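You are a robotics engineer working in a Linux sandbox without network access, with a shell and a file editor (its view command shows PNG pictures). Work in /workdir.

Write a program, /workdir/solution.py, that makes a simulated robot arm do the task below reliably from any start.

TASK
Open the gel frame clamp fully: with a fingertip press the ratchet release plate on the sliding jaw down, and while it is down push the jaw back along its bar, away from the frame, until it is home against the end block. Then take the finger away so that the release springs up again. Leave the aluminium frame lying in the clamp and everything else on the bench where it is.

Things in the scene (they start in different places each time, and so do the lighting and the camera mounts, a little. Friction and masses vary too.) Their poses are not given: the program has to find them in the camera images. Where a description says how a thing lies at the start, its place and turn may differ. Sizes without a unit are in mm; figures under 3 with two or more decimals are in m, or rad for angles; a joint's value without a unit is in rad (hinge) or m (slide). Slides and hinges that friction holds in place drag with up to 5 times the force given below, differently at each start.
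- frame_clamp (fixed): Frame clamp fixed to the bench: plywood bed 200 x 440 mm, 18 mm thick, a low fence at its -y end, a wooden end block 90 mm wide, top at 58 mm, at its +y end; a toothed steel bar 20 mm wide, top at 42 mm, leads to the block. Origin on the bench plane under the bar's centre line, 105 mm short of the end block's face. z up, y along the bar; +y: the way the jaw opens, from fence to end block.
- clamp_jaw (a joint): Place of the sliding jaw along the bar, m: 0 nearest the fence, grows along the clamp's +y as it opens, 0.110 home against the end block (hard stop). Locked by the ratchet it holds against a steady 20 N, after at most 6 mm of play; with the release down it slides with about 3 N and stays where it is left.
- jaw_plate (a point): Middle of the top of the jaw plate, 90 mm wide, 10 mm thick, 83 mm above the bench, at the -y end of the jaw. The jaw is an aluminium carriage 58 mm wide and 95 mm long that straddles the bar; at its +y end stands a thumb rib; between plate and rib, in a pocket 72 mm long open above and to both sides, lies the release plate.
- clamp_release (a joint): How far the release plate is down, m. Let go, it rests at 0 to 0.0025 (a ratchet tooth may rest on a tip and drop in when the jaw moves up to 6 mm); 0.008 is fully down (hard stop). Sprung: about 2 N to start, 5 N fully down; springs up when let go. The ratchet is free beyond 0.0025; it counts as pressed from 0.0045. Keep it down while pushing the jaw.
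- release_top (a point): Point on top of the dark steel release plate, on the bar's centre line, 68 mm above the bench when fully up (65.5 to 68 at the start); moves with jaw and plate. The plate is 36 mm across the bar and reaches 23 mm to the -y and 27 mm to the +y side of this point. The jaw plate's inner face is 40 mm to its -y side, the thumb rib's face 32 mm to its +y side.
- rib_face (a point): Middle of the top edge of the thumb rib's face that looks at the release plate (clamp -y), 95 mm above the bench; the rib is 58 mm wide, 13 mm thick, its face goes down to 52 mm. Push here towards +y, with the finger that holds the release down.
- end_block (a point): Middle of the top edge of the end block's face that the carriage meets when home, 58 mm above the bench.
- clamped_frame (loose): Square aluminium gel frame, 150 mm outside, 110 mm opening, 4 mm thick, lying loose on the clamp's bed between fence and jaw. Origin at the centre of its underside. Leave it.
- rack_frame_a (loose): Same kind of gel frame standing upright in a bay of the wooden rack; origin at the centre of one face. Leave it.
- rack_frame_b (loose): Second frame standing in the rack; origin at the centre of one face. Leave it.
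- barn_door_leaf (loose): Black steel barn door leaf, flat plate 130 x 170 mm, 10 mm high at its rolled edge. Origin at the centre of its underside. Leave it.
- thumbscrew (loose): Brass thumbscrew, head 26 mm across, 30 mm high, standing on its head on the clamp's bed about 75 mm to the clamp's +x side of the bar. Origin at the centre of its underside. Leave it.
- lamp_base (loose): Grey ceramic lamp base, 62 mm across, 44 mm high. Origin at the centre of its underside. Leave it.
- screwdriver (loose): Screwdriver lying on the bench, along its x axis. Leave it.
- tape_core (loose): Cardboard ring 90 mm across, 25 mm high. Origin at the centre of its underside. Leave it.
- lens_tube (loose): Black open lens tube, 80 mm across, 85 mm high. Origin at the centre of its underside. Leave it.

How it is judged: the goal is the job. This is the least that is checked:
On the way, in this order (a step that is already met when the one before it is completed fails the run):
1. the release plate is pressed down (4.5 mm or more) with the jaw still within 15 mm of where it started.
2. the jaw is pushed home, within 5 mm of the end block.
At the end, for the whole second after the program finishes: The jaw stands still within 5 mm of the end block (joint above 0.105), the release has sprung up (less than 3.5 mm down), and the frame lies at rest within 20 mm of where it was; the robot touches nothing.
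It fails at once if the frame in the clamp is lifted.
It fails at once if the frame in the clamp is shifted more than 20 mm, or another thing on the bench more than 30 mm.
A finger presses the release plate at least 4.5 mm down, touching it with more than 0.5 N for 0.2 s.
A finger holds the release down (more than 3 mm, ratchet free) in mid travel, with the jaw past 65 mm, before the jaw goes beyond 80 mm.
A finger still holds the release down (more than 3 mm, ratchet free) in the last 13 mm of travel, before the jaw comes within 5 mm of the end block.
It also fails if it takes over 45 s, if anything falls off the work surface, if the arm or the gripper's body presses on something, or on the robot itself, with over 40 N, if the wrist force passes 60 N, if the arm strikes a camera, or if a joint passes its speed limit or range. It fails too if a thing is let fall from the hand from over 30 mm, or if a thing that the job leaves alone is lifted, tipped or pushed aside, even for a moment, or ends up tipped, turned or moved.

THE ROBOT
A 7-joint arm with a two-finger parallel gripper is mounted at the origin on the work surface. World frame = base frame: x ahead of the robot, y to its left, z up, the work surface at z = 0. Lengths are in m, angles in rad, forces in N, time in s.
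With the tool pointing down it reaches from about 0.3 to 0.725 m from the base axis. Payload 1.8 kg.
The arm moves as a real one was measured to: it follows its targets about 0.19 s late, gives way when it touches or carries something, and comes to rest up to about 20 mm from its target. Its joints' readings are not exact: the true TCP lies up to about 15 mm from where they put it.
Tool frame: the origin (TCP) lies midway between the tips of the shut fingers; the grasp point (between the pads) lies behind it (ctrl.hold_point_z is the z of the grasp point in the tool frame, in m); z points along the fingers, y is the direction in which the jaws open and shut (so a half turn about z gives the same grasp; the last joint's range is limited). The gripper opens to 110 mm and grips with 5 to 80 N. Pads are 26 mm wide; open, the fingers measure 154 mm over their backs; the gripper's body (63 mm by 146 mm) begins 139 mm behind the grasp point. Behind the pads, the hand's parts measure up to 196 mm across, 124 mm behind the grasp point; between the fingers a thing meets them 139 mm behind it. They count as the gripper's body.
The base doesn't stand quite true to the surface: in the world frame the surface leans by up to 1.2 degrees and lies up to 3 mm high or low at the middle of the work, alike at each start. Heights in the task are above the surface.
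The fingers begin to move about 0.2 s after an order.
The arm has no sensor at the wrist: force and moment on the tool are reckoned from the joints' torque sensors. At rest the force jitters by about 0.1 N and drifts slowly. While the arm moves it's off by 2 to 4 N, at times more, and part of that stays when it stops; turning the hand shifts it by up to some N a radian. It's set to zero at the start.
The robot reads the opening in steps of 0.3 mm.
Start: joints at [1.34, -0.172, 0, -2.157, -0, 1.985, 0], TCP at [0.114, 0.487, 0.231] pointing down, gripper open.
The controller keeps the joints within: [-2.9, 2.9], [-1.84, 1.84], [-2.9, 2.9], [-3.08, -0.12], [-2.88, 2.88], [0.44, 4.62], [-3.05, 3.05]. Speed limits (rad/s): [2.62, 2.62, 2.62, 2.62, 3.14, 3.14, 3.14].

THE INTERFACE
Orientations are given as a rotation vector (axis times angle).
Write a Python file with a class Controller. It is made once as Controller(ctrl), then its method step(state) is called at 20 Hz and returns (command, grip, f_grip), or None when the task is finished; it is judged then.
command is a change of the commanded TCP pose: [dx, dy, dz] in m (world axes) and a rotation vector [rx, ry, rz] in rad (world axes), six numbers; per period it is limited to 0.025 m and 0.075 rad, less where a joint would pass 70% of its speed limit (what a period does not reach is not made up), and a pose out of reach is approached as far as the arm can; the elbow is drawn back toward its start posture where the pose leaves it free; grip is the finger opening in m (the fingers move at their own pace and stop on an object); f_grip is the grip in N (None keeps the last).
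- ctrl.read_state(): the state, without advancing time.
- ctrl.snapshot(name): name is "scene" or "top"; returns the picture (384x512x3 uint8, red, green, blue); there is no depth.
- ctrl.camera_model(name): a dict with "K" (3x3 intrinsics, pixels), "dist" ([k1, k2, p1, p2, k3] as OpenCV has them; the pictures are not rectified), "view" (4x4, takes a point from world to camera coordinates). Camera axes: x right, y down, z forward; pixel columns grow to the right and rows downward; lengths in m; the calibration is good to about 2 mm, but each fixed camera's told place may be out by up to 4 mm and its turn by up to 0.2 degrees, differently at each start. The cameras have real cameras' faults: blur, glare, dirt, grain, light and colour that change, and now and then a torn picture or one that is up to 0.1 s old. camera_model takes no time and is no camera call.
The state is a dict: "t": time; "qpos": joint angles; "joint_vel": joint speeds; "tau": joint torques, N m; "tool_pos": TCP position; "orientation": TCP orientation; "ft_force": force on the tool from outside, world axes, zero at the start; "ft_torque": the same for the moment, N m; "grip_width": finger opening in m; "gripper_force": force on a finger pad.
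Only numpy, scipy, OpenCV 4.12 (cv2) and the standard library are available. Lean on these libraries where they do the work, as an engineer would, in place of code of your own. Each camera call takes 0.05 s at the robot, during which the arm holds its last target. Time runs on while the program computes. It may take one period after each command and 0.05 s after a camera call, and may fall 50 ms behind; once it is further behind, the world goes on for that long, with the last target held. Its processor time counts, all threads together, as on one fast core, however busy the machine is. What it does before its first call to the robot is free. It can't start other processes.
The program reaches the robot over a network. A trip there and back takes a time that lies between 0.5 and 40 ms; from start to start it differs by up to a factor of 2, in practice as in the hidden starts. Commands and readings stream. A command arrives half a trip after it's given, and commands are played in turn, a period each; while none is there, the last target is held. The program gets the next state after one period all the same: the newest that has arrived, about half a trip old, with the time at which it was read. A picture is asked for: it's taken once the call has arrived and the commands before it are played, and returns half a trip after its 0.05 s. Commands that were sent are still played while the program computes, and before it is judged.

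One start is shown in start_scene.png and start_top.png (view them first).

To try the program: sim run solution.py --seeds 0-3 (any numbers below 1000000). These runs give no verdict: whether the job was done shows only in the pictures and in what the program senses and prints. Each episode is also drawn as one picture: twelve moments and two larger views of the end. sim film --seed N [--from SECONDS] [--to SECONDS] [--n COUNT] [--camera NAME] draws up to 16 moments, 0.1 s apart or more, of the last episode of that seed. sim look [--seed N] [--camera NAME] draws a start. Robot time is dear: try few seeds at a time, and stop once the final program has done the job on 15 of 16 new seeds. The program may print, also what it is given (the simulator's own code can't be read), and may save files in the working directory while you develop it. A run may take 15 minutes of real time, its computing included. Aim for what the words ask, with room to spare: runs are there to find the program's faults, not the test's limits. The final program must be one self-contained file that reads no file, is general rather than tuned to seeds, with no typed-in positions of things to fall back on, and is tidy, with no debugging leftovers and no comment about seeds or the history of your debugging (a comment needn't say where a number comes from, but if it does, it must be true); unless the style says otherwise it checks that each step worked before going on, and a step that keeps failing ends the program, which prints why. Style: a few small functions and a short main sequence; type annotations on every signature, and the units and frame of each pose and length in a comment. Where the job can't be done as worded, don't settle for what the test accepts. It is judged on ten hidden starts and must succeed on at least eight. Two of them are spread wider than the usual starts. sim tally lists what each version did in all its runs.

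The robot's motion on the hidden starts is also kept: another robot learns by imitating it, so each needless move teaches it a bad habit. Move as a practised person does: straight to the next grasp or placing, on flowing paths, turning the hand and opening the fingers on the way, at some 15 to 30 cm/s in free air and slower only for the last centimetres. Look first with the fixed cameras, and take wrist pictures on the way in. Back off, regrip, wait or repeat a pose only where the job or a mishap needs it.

View /workdir/start_scene.png

View /workdir/start_top.png

```bash
cd /workdir; ls -la; sim --help; sim run --help; sim look --help; sim film --help; nproc; python3 -c "import matplotlib; print(matplotlib.__version__)"
```

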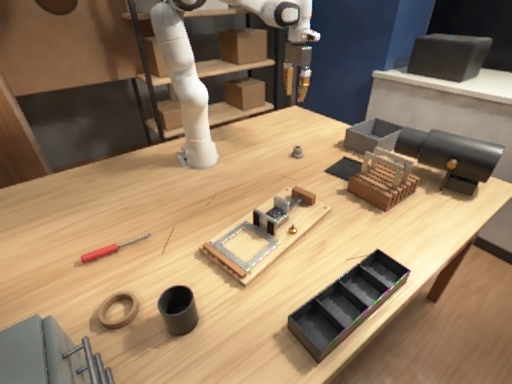

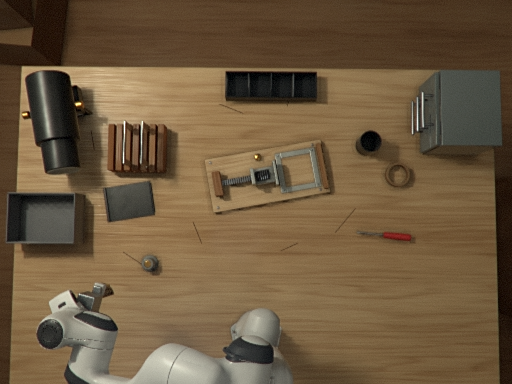

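```text
total 544
drwxr-xr-x  3 agent agent   4096 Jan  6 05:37 .
drwxr-xr-x 23 root  root    4096 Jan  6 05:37 ..
drwxr-xr-x  2 agent agent   4096 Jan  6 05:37 pics
-rw-r--r--  1 agent agent 252379 Jan  1  1970 start_scene.png
-rw-r--r--  1 agent agent 290297 Jan  1  1970 start_top.png
usage: sim [-h] {run,look,film,tally} ...

positional arguments:
  {run,look,film,tally}

options:
  -h, --help            show this help message and exit
usage: sim run [-h] [--seeds SEEDS] [--film] program

positional arguments:
  program

options:
  -h, --help     show this help message and exit
  --seeds SEEDS
  --film
usage: sim look [-h] [--seed SEED] [--camera CAMERA]

options:
  -h, --help       show this help message and exit
  --seed SEED
  --camera CAMERA
usage: sim film [-h] [--seed SEED] [--from START] [--to STOP] [--n N]
                [--camera CAMERA]

options:
  -h, --help       show this help message and exit
  --seed SEED
  --from START
  --to STOP
  --n N
  --camera CAMERA
4
Traceback (most recent call last):
  File "<string>", line 1, in <module>
    import matplotlib; print(matplotlib.__version__)
    ^^^^^^^^^^^^^^^^^
ModuleNotFoundError: No module named 'matplotlib'
```

```bash
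cd /workdir; ls pics; for s in 0 1 2; do sim look --seed $s; done; sim look --seed 0 --camera top; ls pics; sim tally
```

```text
picture: /workdir/pics/look_1.png
picture: /workdir/pics/look_2.png
picture: /workdir/pics/look_3.png
picture: /workdir/pics/look_4.png
look_1.png
look_2.png
look_3.png
look_4.png
no runs yet
```

View /workdir/pics/look_1.png

View /workdir/pics/look_2.png

View /workdir/pics/look_4.png

```bash
cd /workdir; python3 -c "
import cv2
for i in range(1,5): print(cv2.imread(f'pics/look_{i}.png').shape)
a=cv2.imread('start_top.png')[125:230,190:345];b=cv2.imread('start_scene.png')[175:295,190:345]
cv2.imwrite('/tmp/z.png',cv2.resize(cv2.vconcat([a,b]),None,fx=6,fy=6,interpolation=cv2.INTER_CUBIC))"
```

View /tmp/z.png

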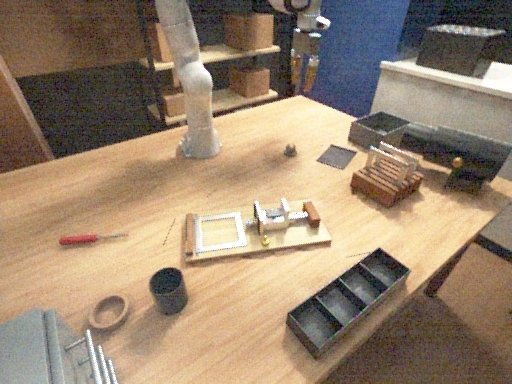

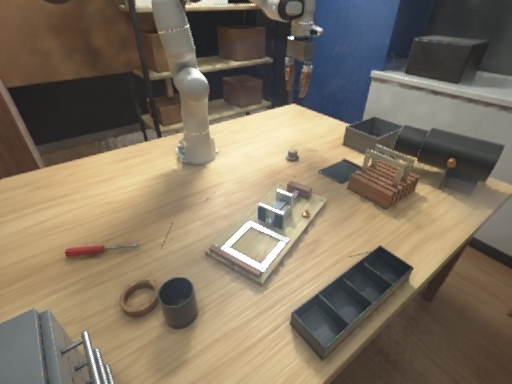

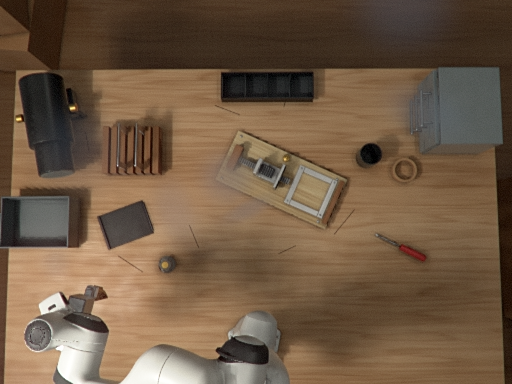

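```text
(384, 512, 3)
(384, 512, 3)
(384, 512, 3)
(384, 512, 3)
```

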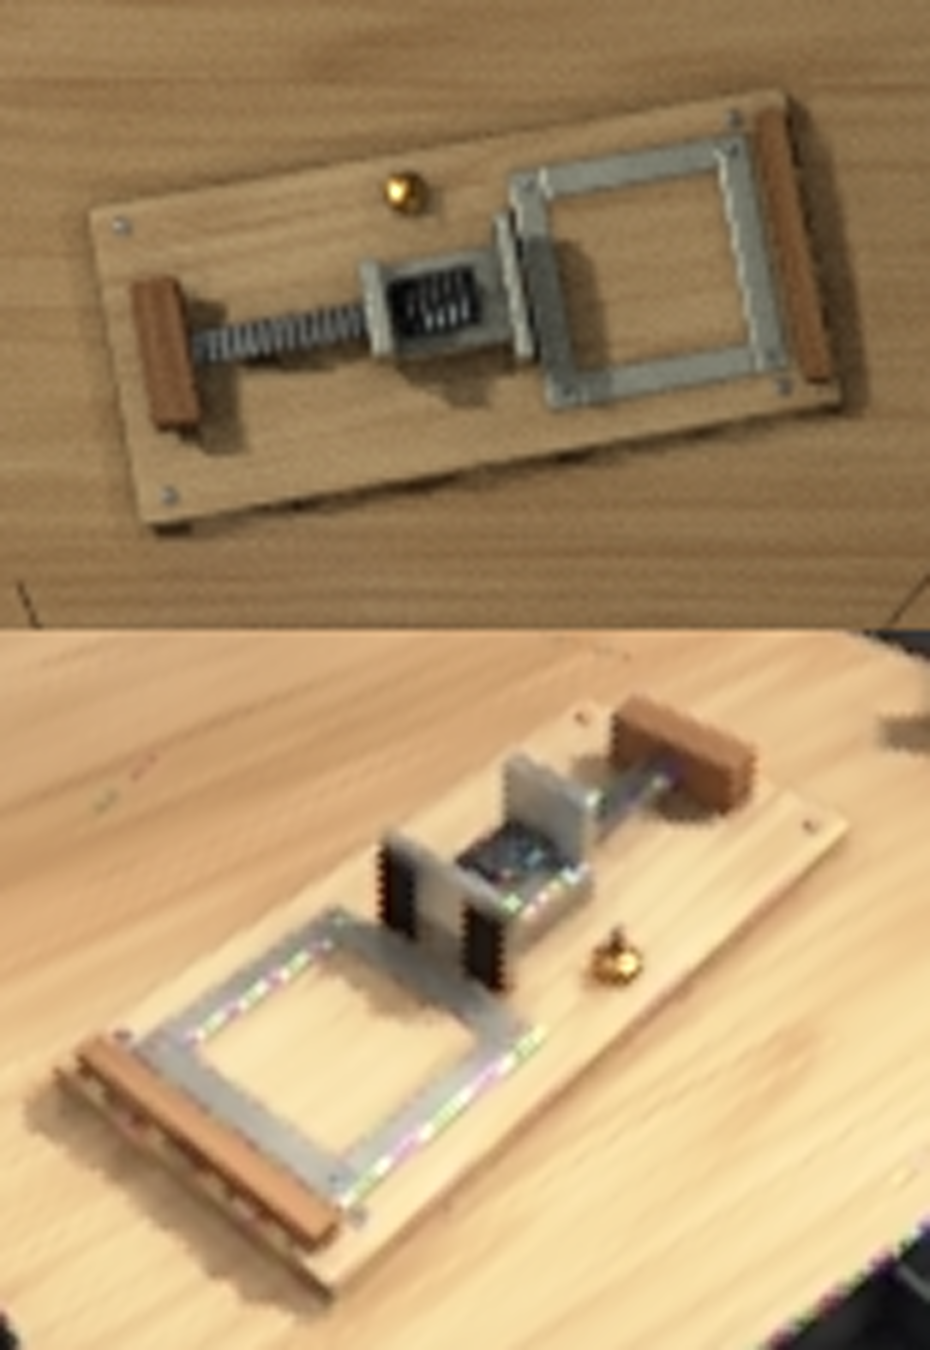

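```bash
mkdir -p /workdir/dev/data; cd /workdir; cat > dev/collect.py <<'E'
import numpy as np, pickle, os
class Controller:
    def __init__(s, ctrl):
        s.c=ctrl
    def step(s, st):
        c=s.c
        d={'st':st,'hold':c.hold_point_z}
        for n in ('top','scene'):
            d[n]=[c.snapshot(n) for _ in range(2)]; d[n+'_m']=c.camera_model(n)
        k=len(os.listdir('/workdir/dev/data'))
        pickle.dump(d,open(f'/workdir/dev/data/s{k:02d}.pkl','wb'))
        if k==0: print(st,c.hold_point_z,d['top_m'],d['scene_m'],[a for a in dir(c) if a[0]!='_'])
        return None
E
time sim run dev/collect.py --seeds 0-11; ls dev/data pics
```

```text
seed 0: ran (1.57 s)
  peaks (forces smoothed over 0.04 s; joint_speed as a share of its limit): {'wrist_N': 0.04, 'joint_speed': 0.0}
  printed:
    {'t': 0.0, 'qpos': array([ 1.33999478e+00, -1.70136317e-01, -2.48136443e-04, -2.15591885e+00,
            1.48985021e-08,  1.98519268e+00,  9.81224034e-06]), 'joint_vel': array([-3.64339657e-03, -1.29950487e-03, -3.06263882e-03, -4.87551421e-05,
            1.60743944e-03,  5.80076426e-03,  5.95523574e-04]), 'tau': array([  0.1908317 , -26.75681544,   0.06831523,  25.22009144,
             0.79563901,   2.6738157 ,  -0.0532782 ]), 'tool_pos': array([0.11455521, 0.48697578, 0.23073174]), 'orientation': array([ 2.46244023e+00,  1.95035840e+00, -7.67226034e-04]), 'ft_force': array([0., 0., 0.]), 'ft_torque': array([-0.00247151, -0.00159866, -0.00371754]), 'gripper_force': 0.0, 'grip_width': 0.11049} -0.0189 {'K': array([[487.04,   0.  , 267.66],
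           [  0.  , 487.04, 199.82],
           [  0.  ,   0.  ,   1.  ]]), 'dist': array([-0.0148,  0.    ,  0.    ,  0.    ,  0.    ]), 'view': array([[-0.00595513, -0.99981487,  0.01829651, -0.04642747],
           [-0.99624804,  0.00435215, -0.08643439,  0.48330024],
           [ 0.08633876, -0.01874259, -0.99608952,  1.7500218 ],
           [ 0.        ,  0.        ,  0.        ,  1.        ]])} {'K': array([[278.93333333,   0.        , 255.76666667],
           [  0.        , 278.93333333, 191.76666667],
           [  0.        ,   0.        ,   1.        ]]), 'dist': array([0., 0., 0., 0., 0.]), 'view': array([[ 0.58136775,  0.81358219, -0.00977567, -0.24288444],
           [ 0.5003594 , -0.36696838, -0.78420321, -0.18600074],
           [-0.64160113,  0.45101911, -0.62042708,  1.31357324],
           [ 0.        ,  0.        ,  0.        ,  1.        ]])} ['IKError', 'camera_model', 'hold_point_z', 'read_state', 'snapshot']
seed 1: ran (1.57 s)
  peaks (forces smoothed over 0.04 s; joint_speed as a share of its limit): {'wrist_N': 0.04, 'joint_speed': 0.0}
seed 2: ran (1.6 s)
  peaks (forces smoothed over 0.04 s; joint_speed as a share of its limit): {'wrist_N': 0.04, 'joint_speed': 0.0}
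seed 3: ran (1.57 s)
  peaks (forces smoothed over 0.04 s; joint_speed as a share of its limit): {'wrist_N': 0.04, 'joint_speed': 0.0}
seed 4: ran (1.6 s)
  peaks (forces smoothed over 0.04 s; joint_speed as a share of its limit): {'wrist_N': 0.04, 'joint_speed': 0.0}
seed 5: ran (1.56 s)
  peaks (forces smoothed over 0.04 s; joint_speed as a share of its limit): {'wrist_N': 0.04, 'joint_speed': 0.0}
seed 6: ran (1.61 s)
  peaks (forces smoothed over 0.04 s; joint_speed as a share of its limit): {'wrist_N': 0.04, 'joint_speed': 0.0}
seed 7: ran (1.56 s)
  peaks (forces smoothed over 0.04 s; joint_speed as a share of its limit): {'wrist_N': 0.04, 'joint_speed': 0.0}
seed 8: ran (1.57 s)
  peaks (forces smoothed over 0.04 s; joint_speed as a share of its limit): {'wrist_N': 0.04, 'joint_speed': 0.0}
seed 9: ran (1.57 s)
  peaks (forces smoothed over 0.04 s; joint_speed as a share of its limit): {'wrist_N': 0.04, 'joint_speed': 0.0}
seed 10: ran (1.57 s)
  peaks (forces smoothed over 0.04 s; joint_speed as a share of its limit): {'wrist_N': 0.04, 'joint_speed': 0.0}
seed 11: ran (1.57 s)
  peaks (forces smoothed over 0.04 s; joint_speed as a share of its limit): {'wrist_N': 0.04, 'joint_speed': 0.0}
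12 run
dev/data:
s00.pkl
s01.pkl
s02.pkl
s03.pkl
s04.pkl
s05.pkl
s06.pkl
s07.pkl
s08.pkl
s09.pkl
s10.pkl
s11.pkl

pics:
look_1.png
look_2.png
look_3.png
look_4.png

real	0m13.139s
user	0m0.029s
sys	0m0.004s
```

```bash
cd /workdir; cat > dev/u.py <<'E'
import numpy as np, cv2, pickle, glob
def load(): return [pickle.load(open(f,'rb')) for f in sorted(glob.glob('/workdir/dev/data/s*.pkl'))]
def proj(m,P):
    V=m['view']; P=np.asarray(P,float); sh=P.shape[:-1]
    return cv2.projectPoints(P.reshape(-1,3),cv2.Rodrigues(V[:3,:3])[0],V[:3,3],m['K'],m['dist'])[0].reshape(*sh,2)
def grid(ims,n):
    ims=list(ims)
    while len(ims)%n: ims.append(np.zeros_like(ims[0]))
    return np.vstack([np.hstack(ims[i:i+n]) for i in range(0,len(ims),n)])
def save(p,im): cv2.imwrite(p,np.ascontiguousarray(im[...,::-1]))
E
cd dev; python3 -c "
from u import *
D=load()
for d in D: print(np.linalg.inv(d['top_m']['view'])[:3,3].round(3),np.linalg.inv(d['scene_m']['view'])[:3,3].round(3),d['top_m']['K'][0],d['top_m']['dist'][0],d['st']['tool_pos'].round(3))
save('/tmp/a.png',grid([cv2.resize(d['top'][0][95:255,175:375],None,fx=2.5,fy=2.5,interpolation=cv2.INTER_CUBIC) for d in D],4))
save('/tmp/b.png',grid([cv2.resize(d['scene'][0][155:315,165:365],None,fx=2.5,fy=2.5,interpolation=cv2.INTER_CUBIC) for d in D],4))
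"
```

View /tmp/a.png

View /tmp/b.png

```text
[ 0.33  -0.016  1.786] [ 1.077 -0.463  0.667] [487.04   0.   267.66] -0.0148 [0.115 0.487 0.231]
[0.325 0.012 1.811] [ 1.097 -0.459  0.654] [487.04   0.   267.66] -0.0148 [0.115 0.487 0.231]
[ 0.315 -0.006  1.808] [ 1.079 -0.486  0.631] [487.04   0.   267.66] -0.0148 [0.115 0.487 0.231]
[ 0.338 -0.004  1.813] [ 1.096 -0.475  0.656] [487.04   0.   267.66] -0.0148 [0.115 0.487 0.231]
[0.324 0.007 1.799] [ 1.082 -0.477  0.654] [487.04   0.   267.66] -0.0148 [0.115 0.487 0.231]
[ 0.316 -0.018  1.813] [ 1.093 -0.449  0.653] [487.04   0.   267.66] -0.0148 [0.115 0.487 0.231]
[ 0.352 -0.02   1.801] [ 1.078 -0.471  0.66 ] [487.04   0.   267.66] -0.0148 [0.115 0.487 0.231]
[ 0.312 -0.014  1.792] [ 1.072 -0.483  0.629] [487.04   0.   267.66] -0.0148 [0.115 0.487 0.231]
[0.346 0.004 1.802] [ 1.109 -0.466  0.629] [487.04   0.   267.66] -0.0148 [0.115 0.487 0.231]
[ 0.323 -0.007  1.812] [ 1.086 -0.458  0.64 ] [487.04   0.   267.66] -0.0148 [0.115 0.487 0.231]
[ 0.322 -0.013  1.818] [ 1.072 -0.447  0.653] [487.04   0.   267.66] -0.0148 [0.115 0.487 0.231]
[ 0.351 -0.013  1.818] [ 1.08  -0.46   0.651] [487.04   0.   267.66] -0.0148 [0.115 0.487 0.231]
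```

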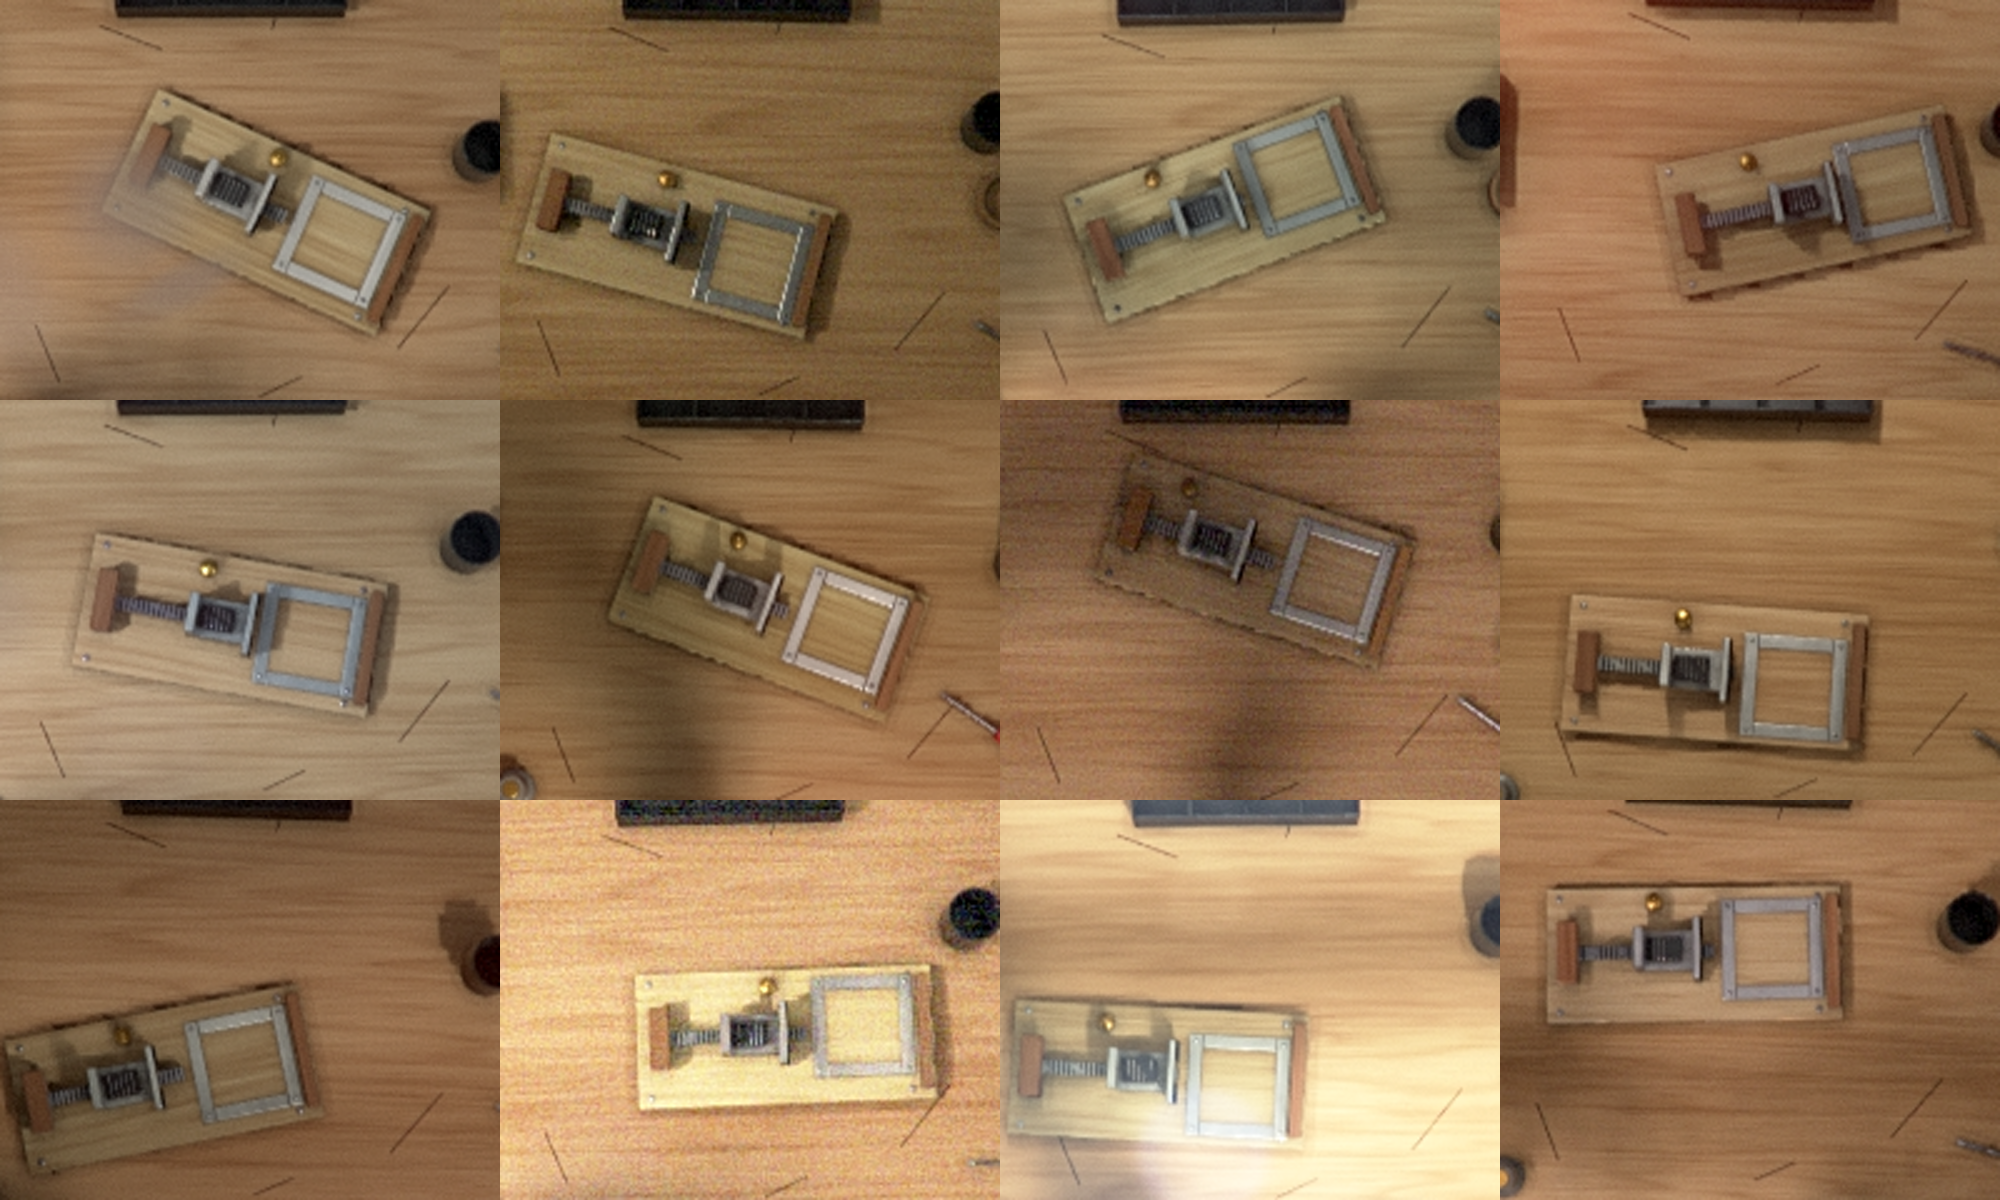

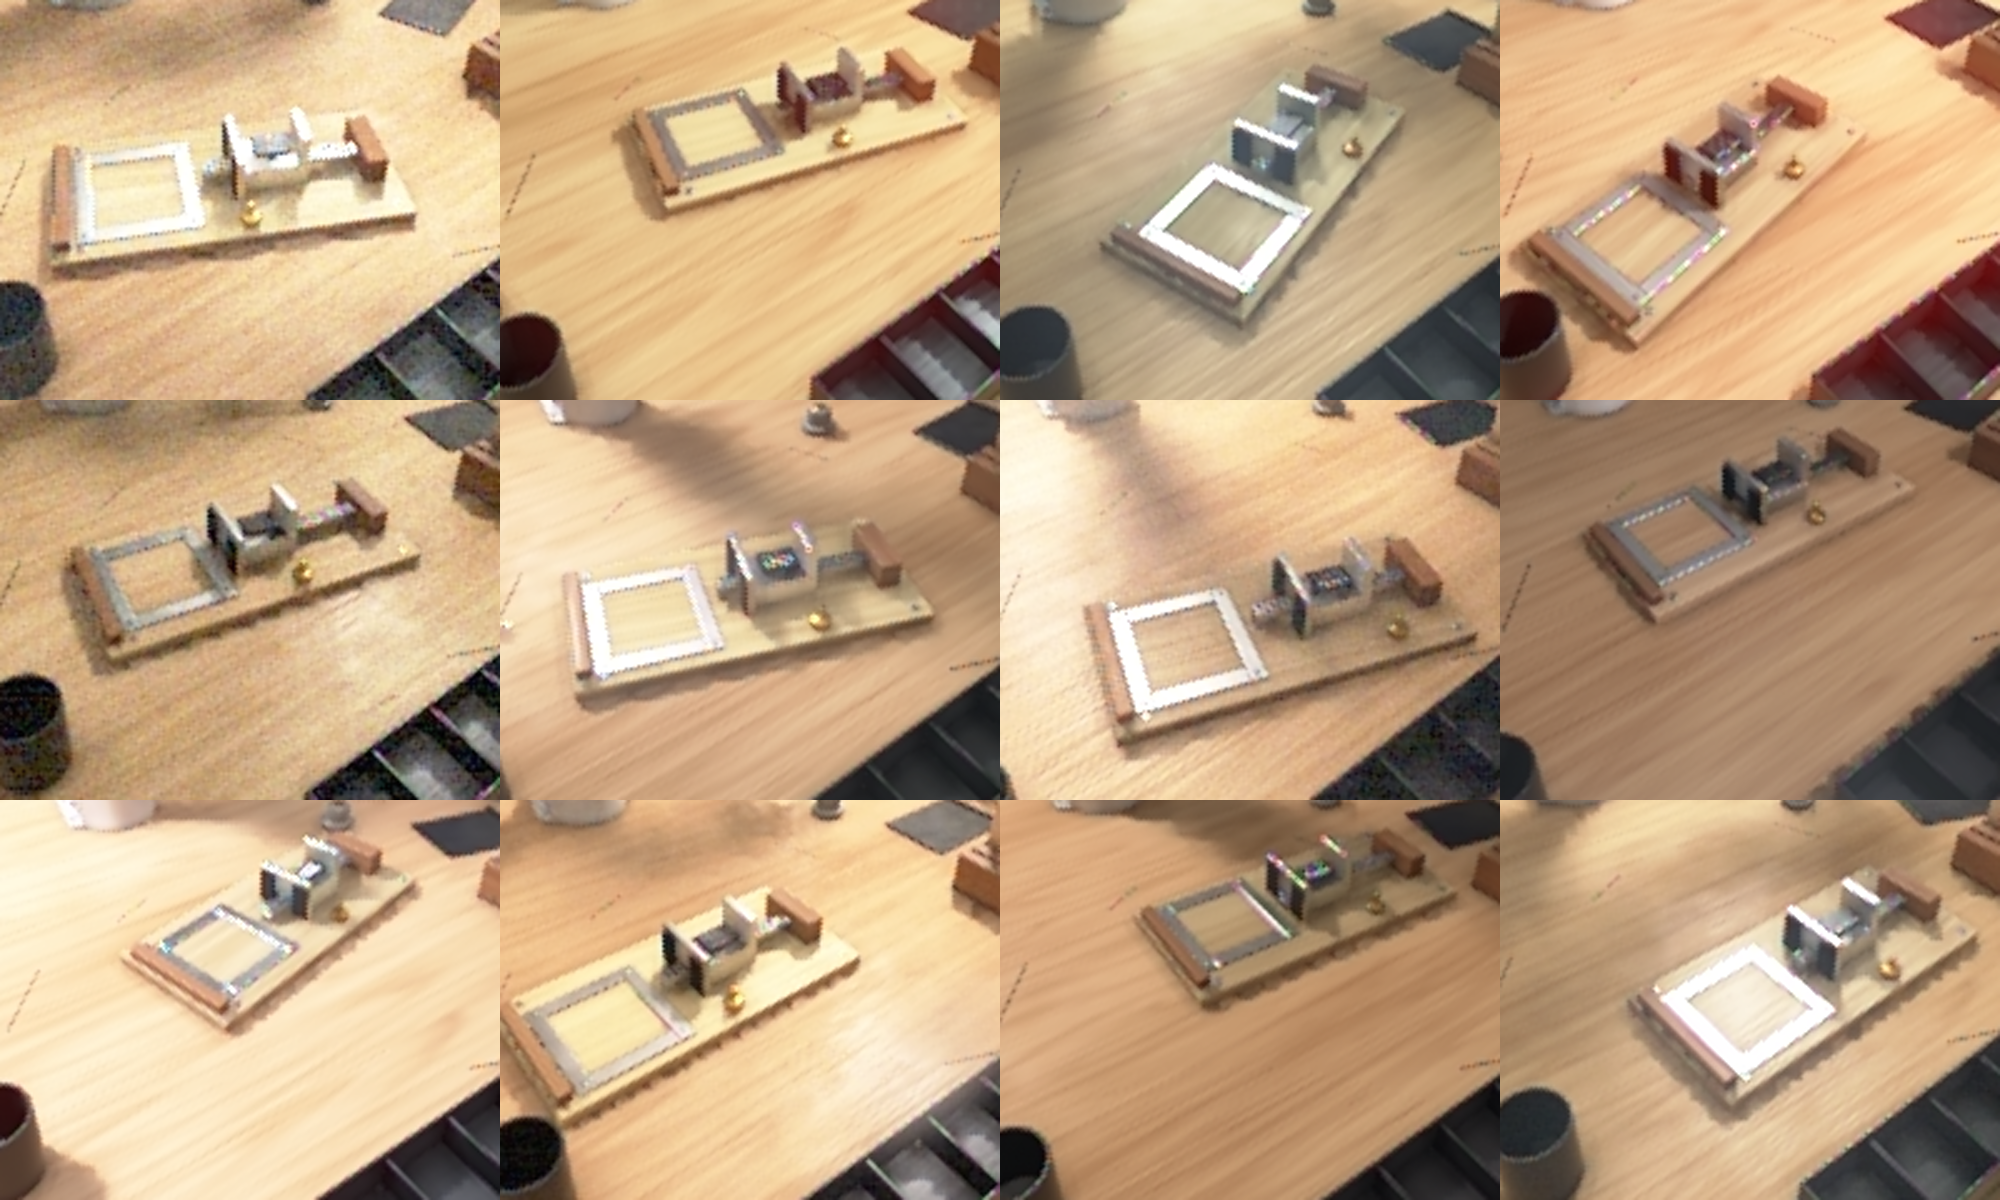

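```bash
cd /workdir/dev; cat > p1.py <<'E'
from u import *
import time
from scipy.optimize import minimize
D=load()
def feats(im):
    f=cv2.GaussianBlur(im.astype(np.float32),(0,0),0.7)+8
    L=np.log(f)
    return np.dstack([L[...,0]-L[...,2],L[...,0]-L[...,1],L.mean(2)])
ims=[]
for d in D:
    F=feats(d['top'][0])[95:255,175:375]
    ims.append(np.hstack([np.clip((F[...,k]-np.median(F[...,k]))*g+128,0,255) for k,g in enumerate((250,500,120))]).astype(np.uint8))
cv2.imwrite('/tmp/a.png',grid(ims,3))
E
python3 p1.py
```

View /tmp/a.png

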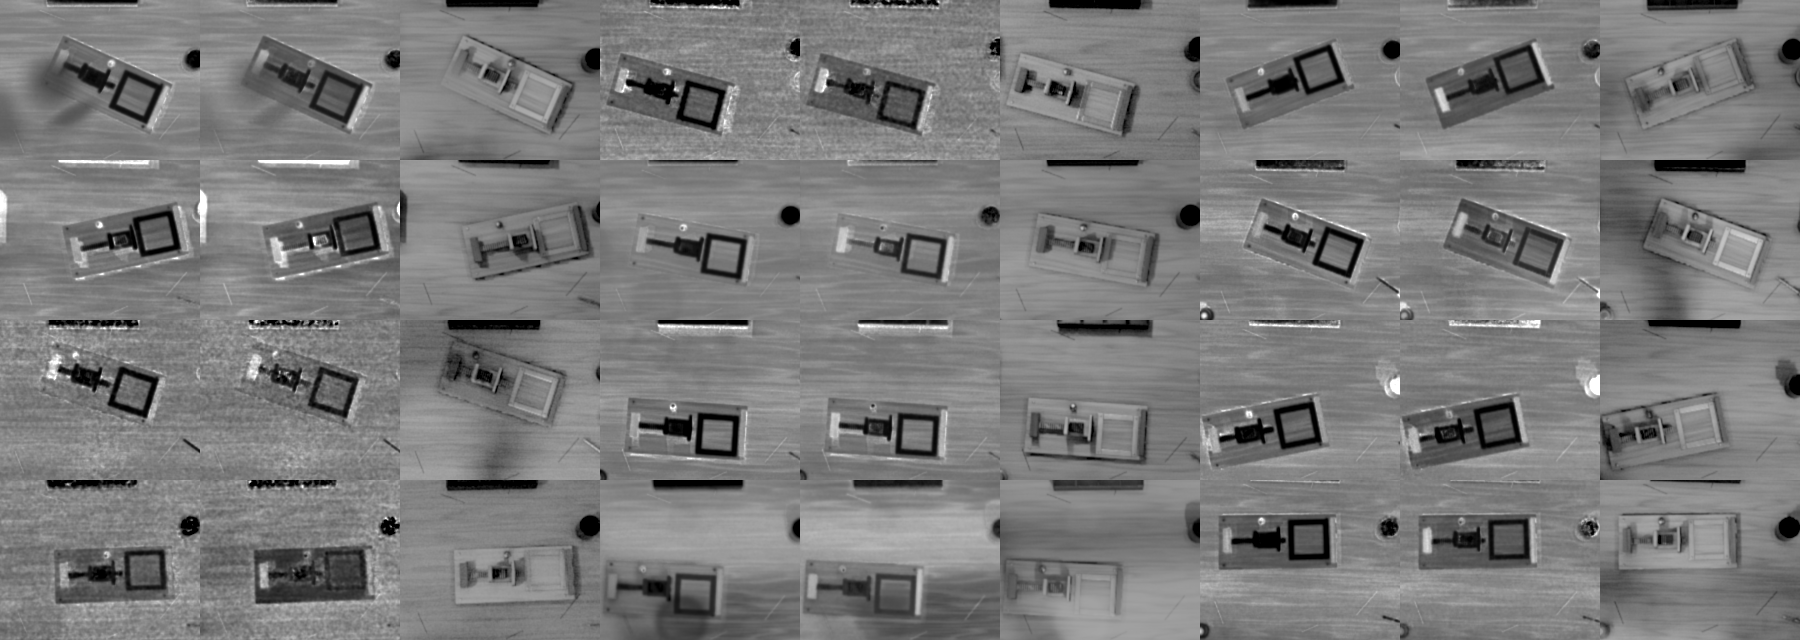

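```bash
cd /workdir/dev; cat > vis.py <<'E'
import numpy as np, cv2, itertools
from scipy.optimize import least_squares
from scipy.spatial.transform import Rotation
def project(cam,P):
    V=cam['view']; c=np.asarray(P,float)@V[:3,:3].T+V[:3,3]
    xy=c[...,:2]/c[...,2:]; r2=(xy**2).sum(-1,keepdims=True); k=cam['dist']
    return xy*(1+k[0]*r2+k[1]*r2**2)*np.diag(cam['K'])[:2]+cam['K'][:2,2]
def box(hw,y0,y1,z0,z1,cx=0): return np.array(list(itertools.product((cx-hw,cx+hw),(y0,y1),(z0,z1))))/1000
DIM=dict(bed0=-290,f0=-282,f1=-264,fw=85,fz=32,b1=130,bar0=-100,fr=-185)
def parts(q,fr=(0,0,0),D=DIM):
    J=np.array([0,q,0]); F=lambda b: b@Rotation.from_rotvec([0,0,fr[2]]).as_matrix().T+[fr[0],fr[1]+D['fr']/1000,0]
    return [(1,box(100,D['bed0'],D['bed0']+440,0,18)),
      (2,F(box(75,-75,75,18,22))),(1,F(box(55,-55,55,22,22))),
      (3,box(D['fw'],D['f0'],D['f1'],18,D['fz'])),
      (4,box(10,D['bar0'],105,18,42)),(3,box(45,105,D['b1'],18,58)),
      (5,box(29,-100,-5,20,52)+J),(6,box(18,-73,-23,60,67)+J),
      (7,box(45,-100,-90,22,83)+J),(7,box(29,-18,-5,52,95)+J)]
def place(p,P): return P@Rotation.from_rotvec([0,0,p[2]]).as_matrix().T+[p[0],p[1],0]
def feats(im):
    L=np.log(im.astype(np.float32)+10)
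    return np.dstack([L[...,0]-L[...,2],L[...,0]-L[...,1],0.3*L.mean(2)])
def coarse(im,cam):
    F=feats(im); res=0.006
    xs=np.arange(0.15,0.95,res); ys=np.arange(-0.6,0.6,res)
    G=np.stack(np.broadcast_arrays(xs[None],ys[:,None],0.04),-1)
    uv=project(cam,G).astype(np.float32)
    M=cv2.remap(cv2.GaussianBlur(F[...,0],(0,0),0.8),uv,None,cv2.INTER_LINEAR,borderMode=cv2.BORDER_REPLICATE)
    M=np.clip(M-cv2.GaussianBlur(M,(0,0),8),-.3,.3)
    val=[0,0,-1,.6,-1,-1,-1,-1]; best=[]
    for yaw in np.radians(np.arange(-180,180,4)):
        ps=[(k,place((0,0,yaw),b)[:,:2]/res) for k,b in parts(0.02)]
        lo=np.floor(ps[0][1].min(0)); hi=np.ceil(ps[0][1].max(0))
        T=np.zeros((hi-lo+1).astype(int)[::-1],np.float32)
        for k,b in ps: cv2.fillConvexPoly(T,cv2.convexHull(np.int32((b-lo)*16)),val[k],shift=4)
        T=cv2.GaussianBlur(T,(0,0),1); T-=cv2.GaussianBlur(T,(0,0),8)
        _,s,_,loc=cv2.minMaxLoc(cv2.matchTemplate(M,T,cv2.TM_CCOEFF_NORMED))
        best.append((s,xs[0]+(loc[0]-lo[0])*res,ys[0]+(loc[1]-lo[1])*res,yaw))
    best.sort(reverse=True)
    other=max(b[0] for b in best if abs(b[3]-best[0][3])>0.4)
    return best[0],other
S=4
def cover(cam,p,lo,shape,D=DIM):
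    lab=np.zeros((shape[0]*S,shape[1]*S),np.uint8)
    for k,b in parts(p[3],p[4:7],D):
        uv=(project(cam,place(p,b))-lo+.5)*S-.5
        cv2.fillConvexPoly(lab,cv2.convexHull(np.int32(uv*16)),k,shift=4)
    return np.stack([cv2.GaussianBlur(cv2.resize((lab==k).view(np.uint8)*np.uint8(255),shape[::-1],interpolation=cv2.INTER_AREA).astype(np.float32),(0,0),0.9).ravel() for k in range(8)],1)/255
def setup(im,cam,p):
    uv=project(cam,place(p,box(115,-305,165,18,18)))
    lo=np.floor(uv.min(0)).astype(int); hi=np.ceil(uv.max(0)).astype(int)
    F=cv2.GaussianBlur(feats(im),(0,0),0.6)[lo[1]:hi[1],lo[0]:hi[0]]; shape=F.shape[:2]
    m=cv2.fillConvexPoly(np.zeros(shape,np.uint8),cv2.convexHull(np.int32(uv-lo)),1).ravel()>0
    v,u=np.mgrid[-1:1:shape[0]*1j,-1:1:shape[1]*1j].reshape(2,-1)[:,m]
    sh=np.stack([u,v,u*u,u*v,v*v],1); Y=F.reshape(-1,3)[m]
    def r(p,D=DIM):
        A=np.hstack([cover(cam,p,lo,shape,D)[m],sh])
        return (Y-A@np.linalg.solve(A.T@A+1e-6*np.eye(A.shape[1]),A.T@Y)).ravel()
    return r
def gn(r,p,h,n=6):
    p=np.array(p,float)
    for i in range(n):
        r0=r(p); J=np.stack([(r(p+e)-r(p-e))/2 for e in np.diag(h)],1)
        p+=np.linalg.lstsq(J,-r0,rcond=None)[0]*h
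    return p
def refine(im,cam,p):
    p=np.r_[p,0,0,0,0]; r=setup(im,cam,p)
    p[3]=min(np.arange(0,.111,.005),key=lambda q:(r(np.r_[p[:3],q,0,0,0])**2).sum())
    return gn(r,p,np.array([1,1,5,1,1,1,10])*1e-3),r
E
cat > p2.py <<'E'
from u import *
from vis import *
import time
cv2.setNumThreads(1)
D=load(); acc=[];accs=[];dd=[]
for d in D:
    t=time.time(); b,o=coarse(d['top'][0],d['top_m']); t1=time.time()
    p,r=refine(d['top'][0],d['top_m'],b[1:]); t2=time.time()
    print(np.round(b,3),round(o,2),p.round(4),round(t1-t,2),round(t2-t1,2))
    ks=['bed0','f0','f1','fw','b1','bar0']
    x=gn(lambda x:r(x[:7],{**DIM,**dict(zip(ks,x[7:]))}),np.r_[p,[DIM[k] for k in ks]],np.r_[np.array([1,1,5,1,1,1,10])*1e-3,np.ones(6)])
    dd.append(x[4:])
    G=np.stack(np.broadcast_arrays(np.arange(-.12,.12,.0005)[:,None],np.arange(-.32,.18,.0005)[None],0.03),-1)
    acc.append(cv2.remap(d['top'][0],project(d['top_m'],place(x,G)).astype(np.float32),None,cv2.INTER_CUBIC))
print(np.round(dd,3)); print(np.median(dd,0))
save('/tmp/a.png',np.uint8(np.mean(acc,0)))
E
OMP_NUM_THREADS=1 python3 p2.py
```

View /tmp/a.png

```text
[ 0.786  0.588 -0.036 -0.419] 0.45 [ 0.5887 -0.0375 -0.4397  0.0402  0.0041  0.0015  0.018 ] 0.07 0.24
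[ 0.749  0.54   0.102 -0.279] 0.51 [ 0.5428  0.0956 -0.2411  0.0349 -0.0105  0.0037 -0.0052] 0.07 0.22
[0.856 0.546 0.042 0.349] 0.52 [ 0.542   0.0398  0.3366  0.013   0.0087 -0.0006 -0.0068] 0.07 0.21
[ 0.71   0.546 -0.072  0.209] 0.43 [ 0.5449 -0.0751  0.2403  0.004  -0.0027 -0.0009 -0.0062] 0.07 0.2
[ 0.851  0.54   0.024 -0.209] 0.5 [ 0.5424  0.0201 -0.1914  0.0039 -0.0035  0.0015  0.0119] 0.07 0.2
[ 0.752  0.588 -0.018 -0.279] 0.49 [ 0.5929 -0.0172 -0.3514  0.0283  0.0099 -0.0022  0.0049] 0.07 0.21
[ 0.766  0.66  -0.018 -0.279] 0.48 [ 6.622e-01 -2.110e-02 -2.992e-01  4.960e-02  3.500e-03 -3.000e-04
 -2.000e-03] 0.07 0.22
[ 0.758  0.468  0.066 -0.14 ] 0.57 [ 0.4694  0.0657 -0.0379  0.0167 -0.0157  0.0038 -0.0045] 0.07 0.21
[0.755 0.438 0.114 0.209] 0.53 [ 0.4397  0.111   0.2205  0.0413 -0.0021 -0.0012  0.0016] 0.07 0.21
[ 0.731  0.534 -0.054  0.   ] 0.51 [ 0.5281 -0.0539  0.0119  0.0334  0.0097  0.0008 -0.0043] 0.07 0.17
[ 0.768  0.468  0.15  -0.14 ] 0.48 [ 0.4713  0.1508 -0.0596  0.0045 -0.015  -0.0019 -0.0048] 0.07 0.19
[0.828 0.618 0.078 0.07 ] 0.55 [0.6178 0.077  0.0385 0.0248 0.0054 0.0015 0.0148] 0.07 0.16
[[ 4.00000e-03 -3.00000e-03  2.30000e-02 -2.92870e+02 -3.01224e+02
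  -2.67575e+02  8.57240e+01  1.25942e+02 -1.02446e+02]
 [-1.00000e-02  5.00000e-03 -2.00000e-03 -2.81957e+02 -2.94095e+02
  -2.60304e+02  8.65340e+01  1.36313e+02 -9.12820e+01]
 [ 9.00000e-03  1.00000e-03 -6.00000e-03 -2.86980e+02 -2.83694e+02
  -2.61874e+02  8.49420e+01  1.34691e+02 -9.56750e+01]
 [-2.00000e-03  9.00000e-03 -1.10000e-02 -2.66439e+02 -2.92707e+02
  -2.53938e+02  8.57770e+01  1.42953e+02  8.45830e+01]
 [-4.00000e-03  3.00000e-03  1.20000e-02 -2.81429e+02 -2.84860e+02
  -2.60871e+02  8.46270e+01  1.35730e+02 -9.87590e+01]
 [ 1.00000e-02 -2.00000e-03  8.00000e-03 -2.92228e+02 -2.88108e+02
  -2.62216e+02  9.25310e+01  1.34520e+02 -9.67400e+01]
 [ 4.00000e-03  1.00000e-03  3.00000e-03 -2.87799e+02 -2.83645e+02
  -2.61836e+02  8.68360e+01  1.36571e+02 -9.36410e+01]
 [-1.60000e-02  3.00000e-03 -7.00000e-03 -2.86823e+02 -2.90294e+02
  -2.63265e+02  9.66710e+01  1.31907e+02 -8.78870e+01]
 [-2.00000e-03 -2.00000e-03  0.00000e+00 -2.92826e+02 -2.86744e+02
  -2.62562e+02  8.85200e+01  1.39763e+02 -9.80640e+01]
 [ 1.00000e-02  6.00000e-03 -3.00000e-03 -2.82945e+02 -2.77105e+02
  -2.60515e+02  8.74490e+01  1.37701e+02 -9.45610e+01]
 [-1.40000e-02 -6.00000e-03  1.10000e-02 -2.90168e+02 -2.89183e+02
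  -2.66035e+02  8.55810e+01  1.21909e+02 -9.08540e+01]
 [ 6.00000e-03  3.00000e-03  1.50000e-02 -2.86202e+02 -2.85239e+02
  -2.62529e+02  8.54180e+01  1.32095e+02 -9.51030e+01]]
[ 1.00767442e-03  1.99586685e-03  1.50887356e-03 -2.86901367e+02
 -2.87426015e+02 -2.62045224e+02  8.61553563e+01  1.35210796e+02
 -9.48318053e+01]
```

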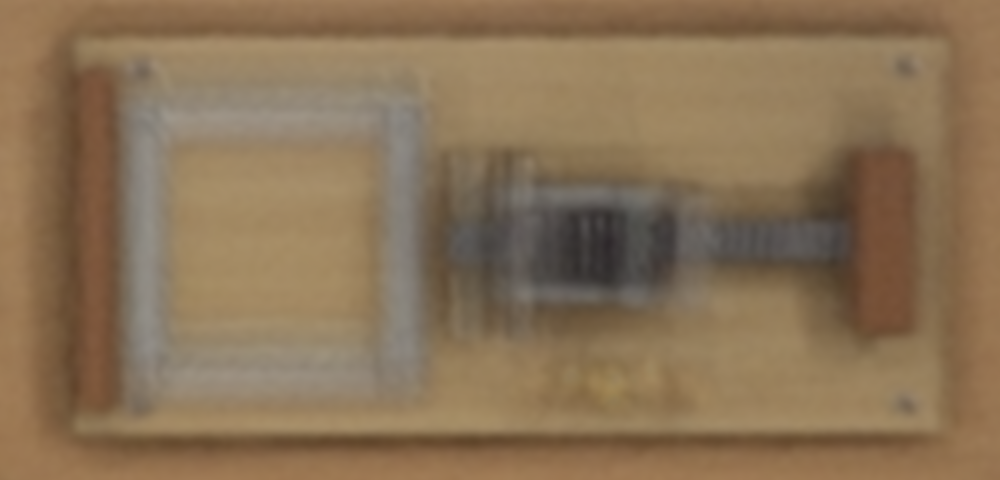

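```bash
cd /workdir/dev; sed -i "s/^DIM=.*/DIM=dict(bed0=-286,f0=-283,f1=-262,fw=85,fz=32,b1=135,bar0=-95,fr=-184)/" vis.py; mkdir -p logs; cat vis.py > probe.py; cat >> probe.py <<'E'
import pickle,os
class Controller:
    def __init__(s,c):
        s.c=c; s.g=s.run(); s.log=[]; s.pics=[]
    def step(s,st):
        s.st=st
        try: d=next(s.g)
        except StopIteration:
            k=len(os.listdir('/workdir/dev/logs'))
            pickle.dump(dict(log=s.log,pics=s.pics,p=s.p,cams={n:s.c.camera_model(n) for n in('top','scene')}),open(f'/workdir/dev/logs/l{k:02d}.pkl','wb')); return None
        s.log.append((st,s.cmd.copy(),s.ph)); return d,0.0,20
    def to(s,p,rv=np.zeros(3)):
        d=p-s.cmd; s.cmd=p.copy(); return np.r_[d,rv]
    def move(s,g,T,turn=0):
        a=s.cmd.copy(); n=int(T*20); u0=0
        for i in range(1,n+1):
            t=i/n; u=t**3*(10-15*t+6*t*t); yield s.to(a+(g-a)*u,[0,0,turn*(u-u0)]); u0=u
    def snap(s):
        s.pics.append((s.c.read_state(),s.c.snapshot('scene'),s.c.snapshot('top')))
    def run(s):
        c=s.c; s.cmd=s.st['tool_pos'].copy(); s.ph=0
        im=c.snapshot('top'); cam=c.camera_model('top'); s.snap()
        b,o=coarse(im,cam); p,_=refine(im,cam,b[1:]); s.p=p
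        rel=place(p,np.array([0,p[3]-.054,.068])); ax=np.array([-np.sin(p[2]),np.cos(p[2]),0])
        X=Rotation.from_rotvec(s.st['orientation']).as_matrix()[:,0]
        turn=np.arctan2(ax[1],ax[0])-np.arctan2(X[1],X[0])
        H=rel+[0,0,.065]
        yield from s.move(H,2.8,turn); s.ph=1
        for i in range(14): yield s.to(s.cmd)
        print('err',H-s.st['tool_pos']); s.ph=2
        for i in range(25): yield s.to(s.cmd+0.12*(H-s.st['tool_pos']))
        print('err',H-s.st['tool_pos']); s.snap(); s.ph=3
        for i in range(100):
            if i==10: f0=s.st['ft_force'].copy()
            if i>10 and s.st['ft_force'][2]-f0[2]>11: break
            yield s.to(s.cmd+[0,0,-.0015])
        s.ph=4
        for i in range(10): yield s.to(s.cmd)
        print(s.st['tool_pos']-rel,s.st['ft_force']-f0); s.snap(); s.ph=5
        for i in range(100):
            if (s.st['ft_force']-f0)@ax<-25: break
            yield s.to(s.cmd+ax*.002)
        s.ph=6
        for i in range(6): yield s.to(s.cmd)
        s.snap(); s.ph=7
        yield from s.move(s.st['tool_pos']-ax*.004+[0,0,-.005],.5)
        yield from s.move(s.cmd+[0,0,.08],1)
        for i in range(6): yield s.to(s.cmd)
        s.snap()
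E
cd ..; sim run dev/probe.py --seeds 2-3; ls pics
```

```text
seed 2: ran (16.9 s, 0.23 s of it while the program computed)
  peaks (forces smoothed over 0.04 s; joint_speed as a share of its limit): {'wrist_N': 31.88, 'joint_speed': 0.26}
  printed:
    err [0.00460326 0.00411585 0.00178614]
    err [-0.00121205 -0.00064226  0.00053189]
    [ 3.65182465e-03  3.92547622e-05 -5.74281172e-03] [-6.2592004  -0.95503886 14.45741453]
seed 3: ran (17.82 s, 0.21 s of it while the program computed)
  peaks (forces smoothed over 0.04 s; joint_speed as a share of its limit): {'wrist_N': 30.24, 'joint_speed': 0.44}
  printed:
    err [ 0.0015183  -0.00189734  0.00539314]
    err [-0.00217983  0.00071383 -0.00167737]
    [-0.00652704  0.00250766 -0.00228718] [-4.97932695  0.61167269 15.68182789]
seed 2 drawn, picture: /workdir/pics/film_14_2.png
seed 3 drawn, picture: /workdir/pics/film_14_3.png
2 run
film_14_2.png
film_14_3.png
look_1.png
look_2.png
look_3.png
look_4.png
```

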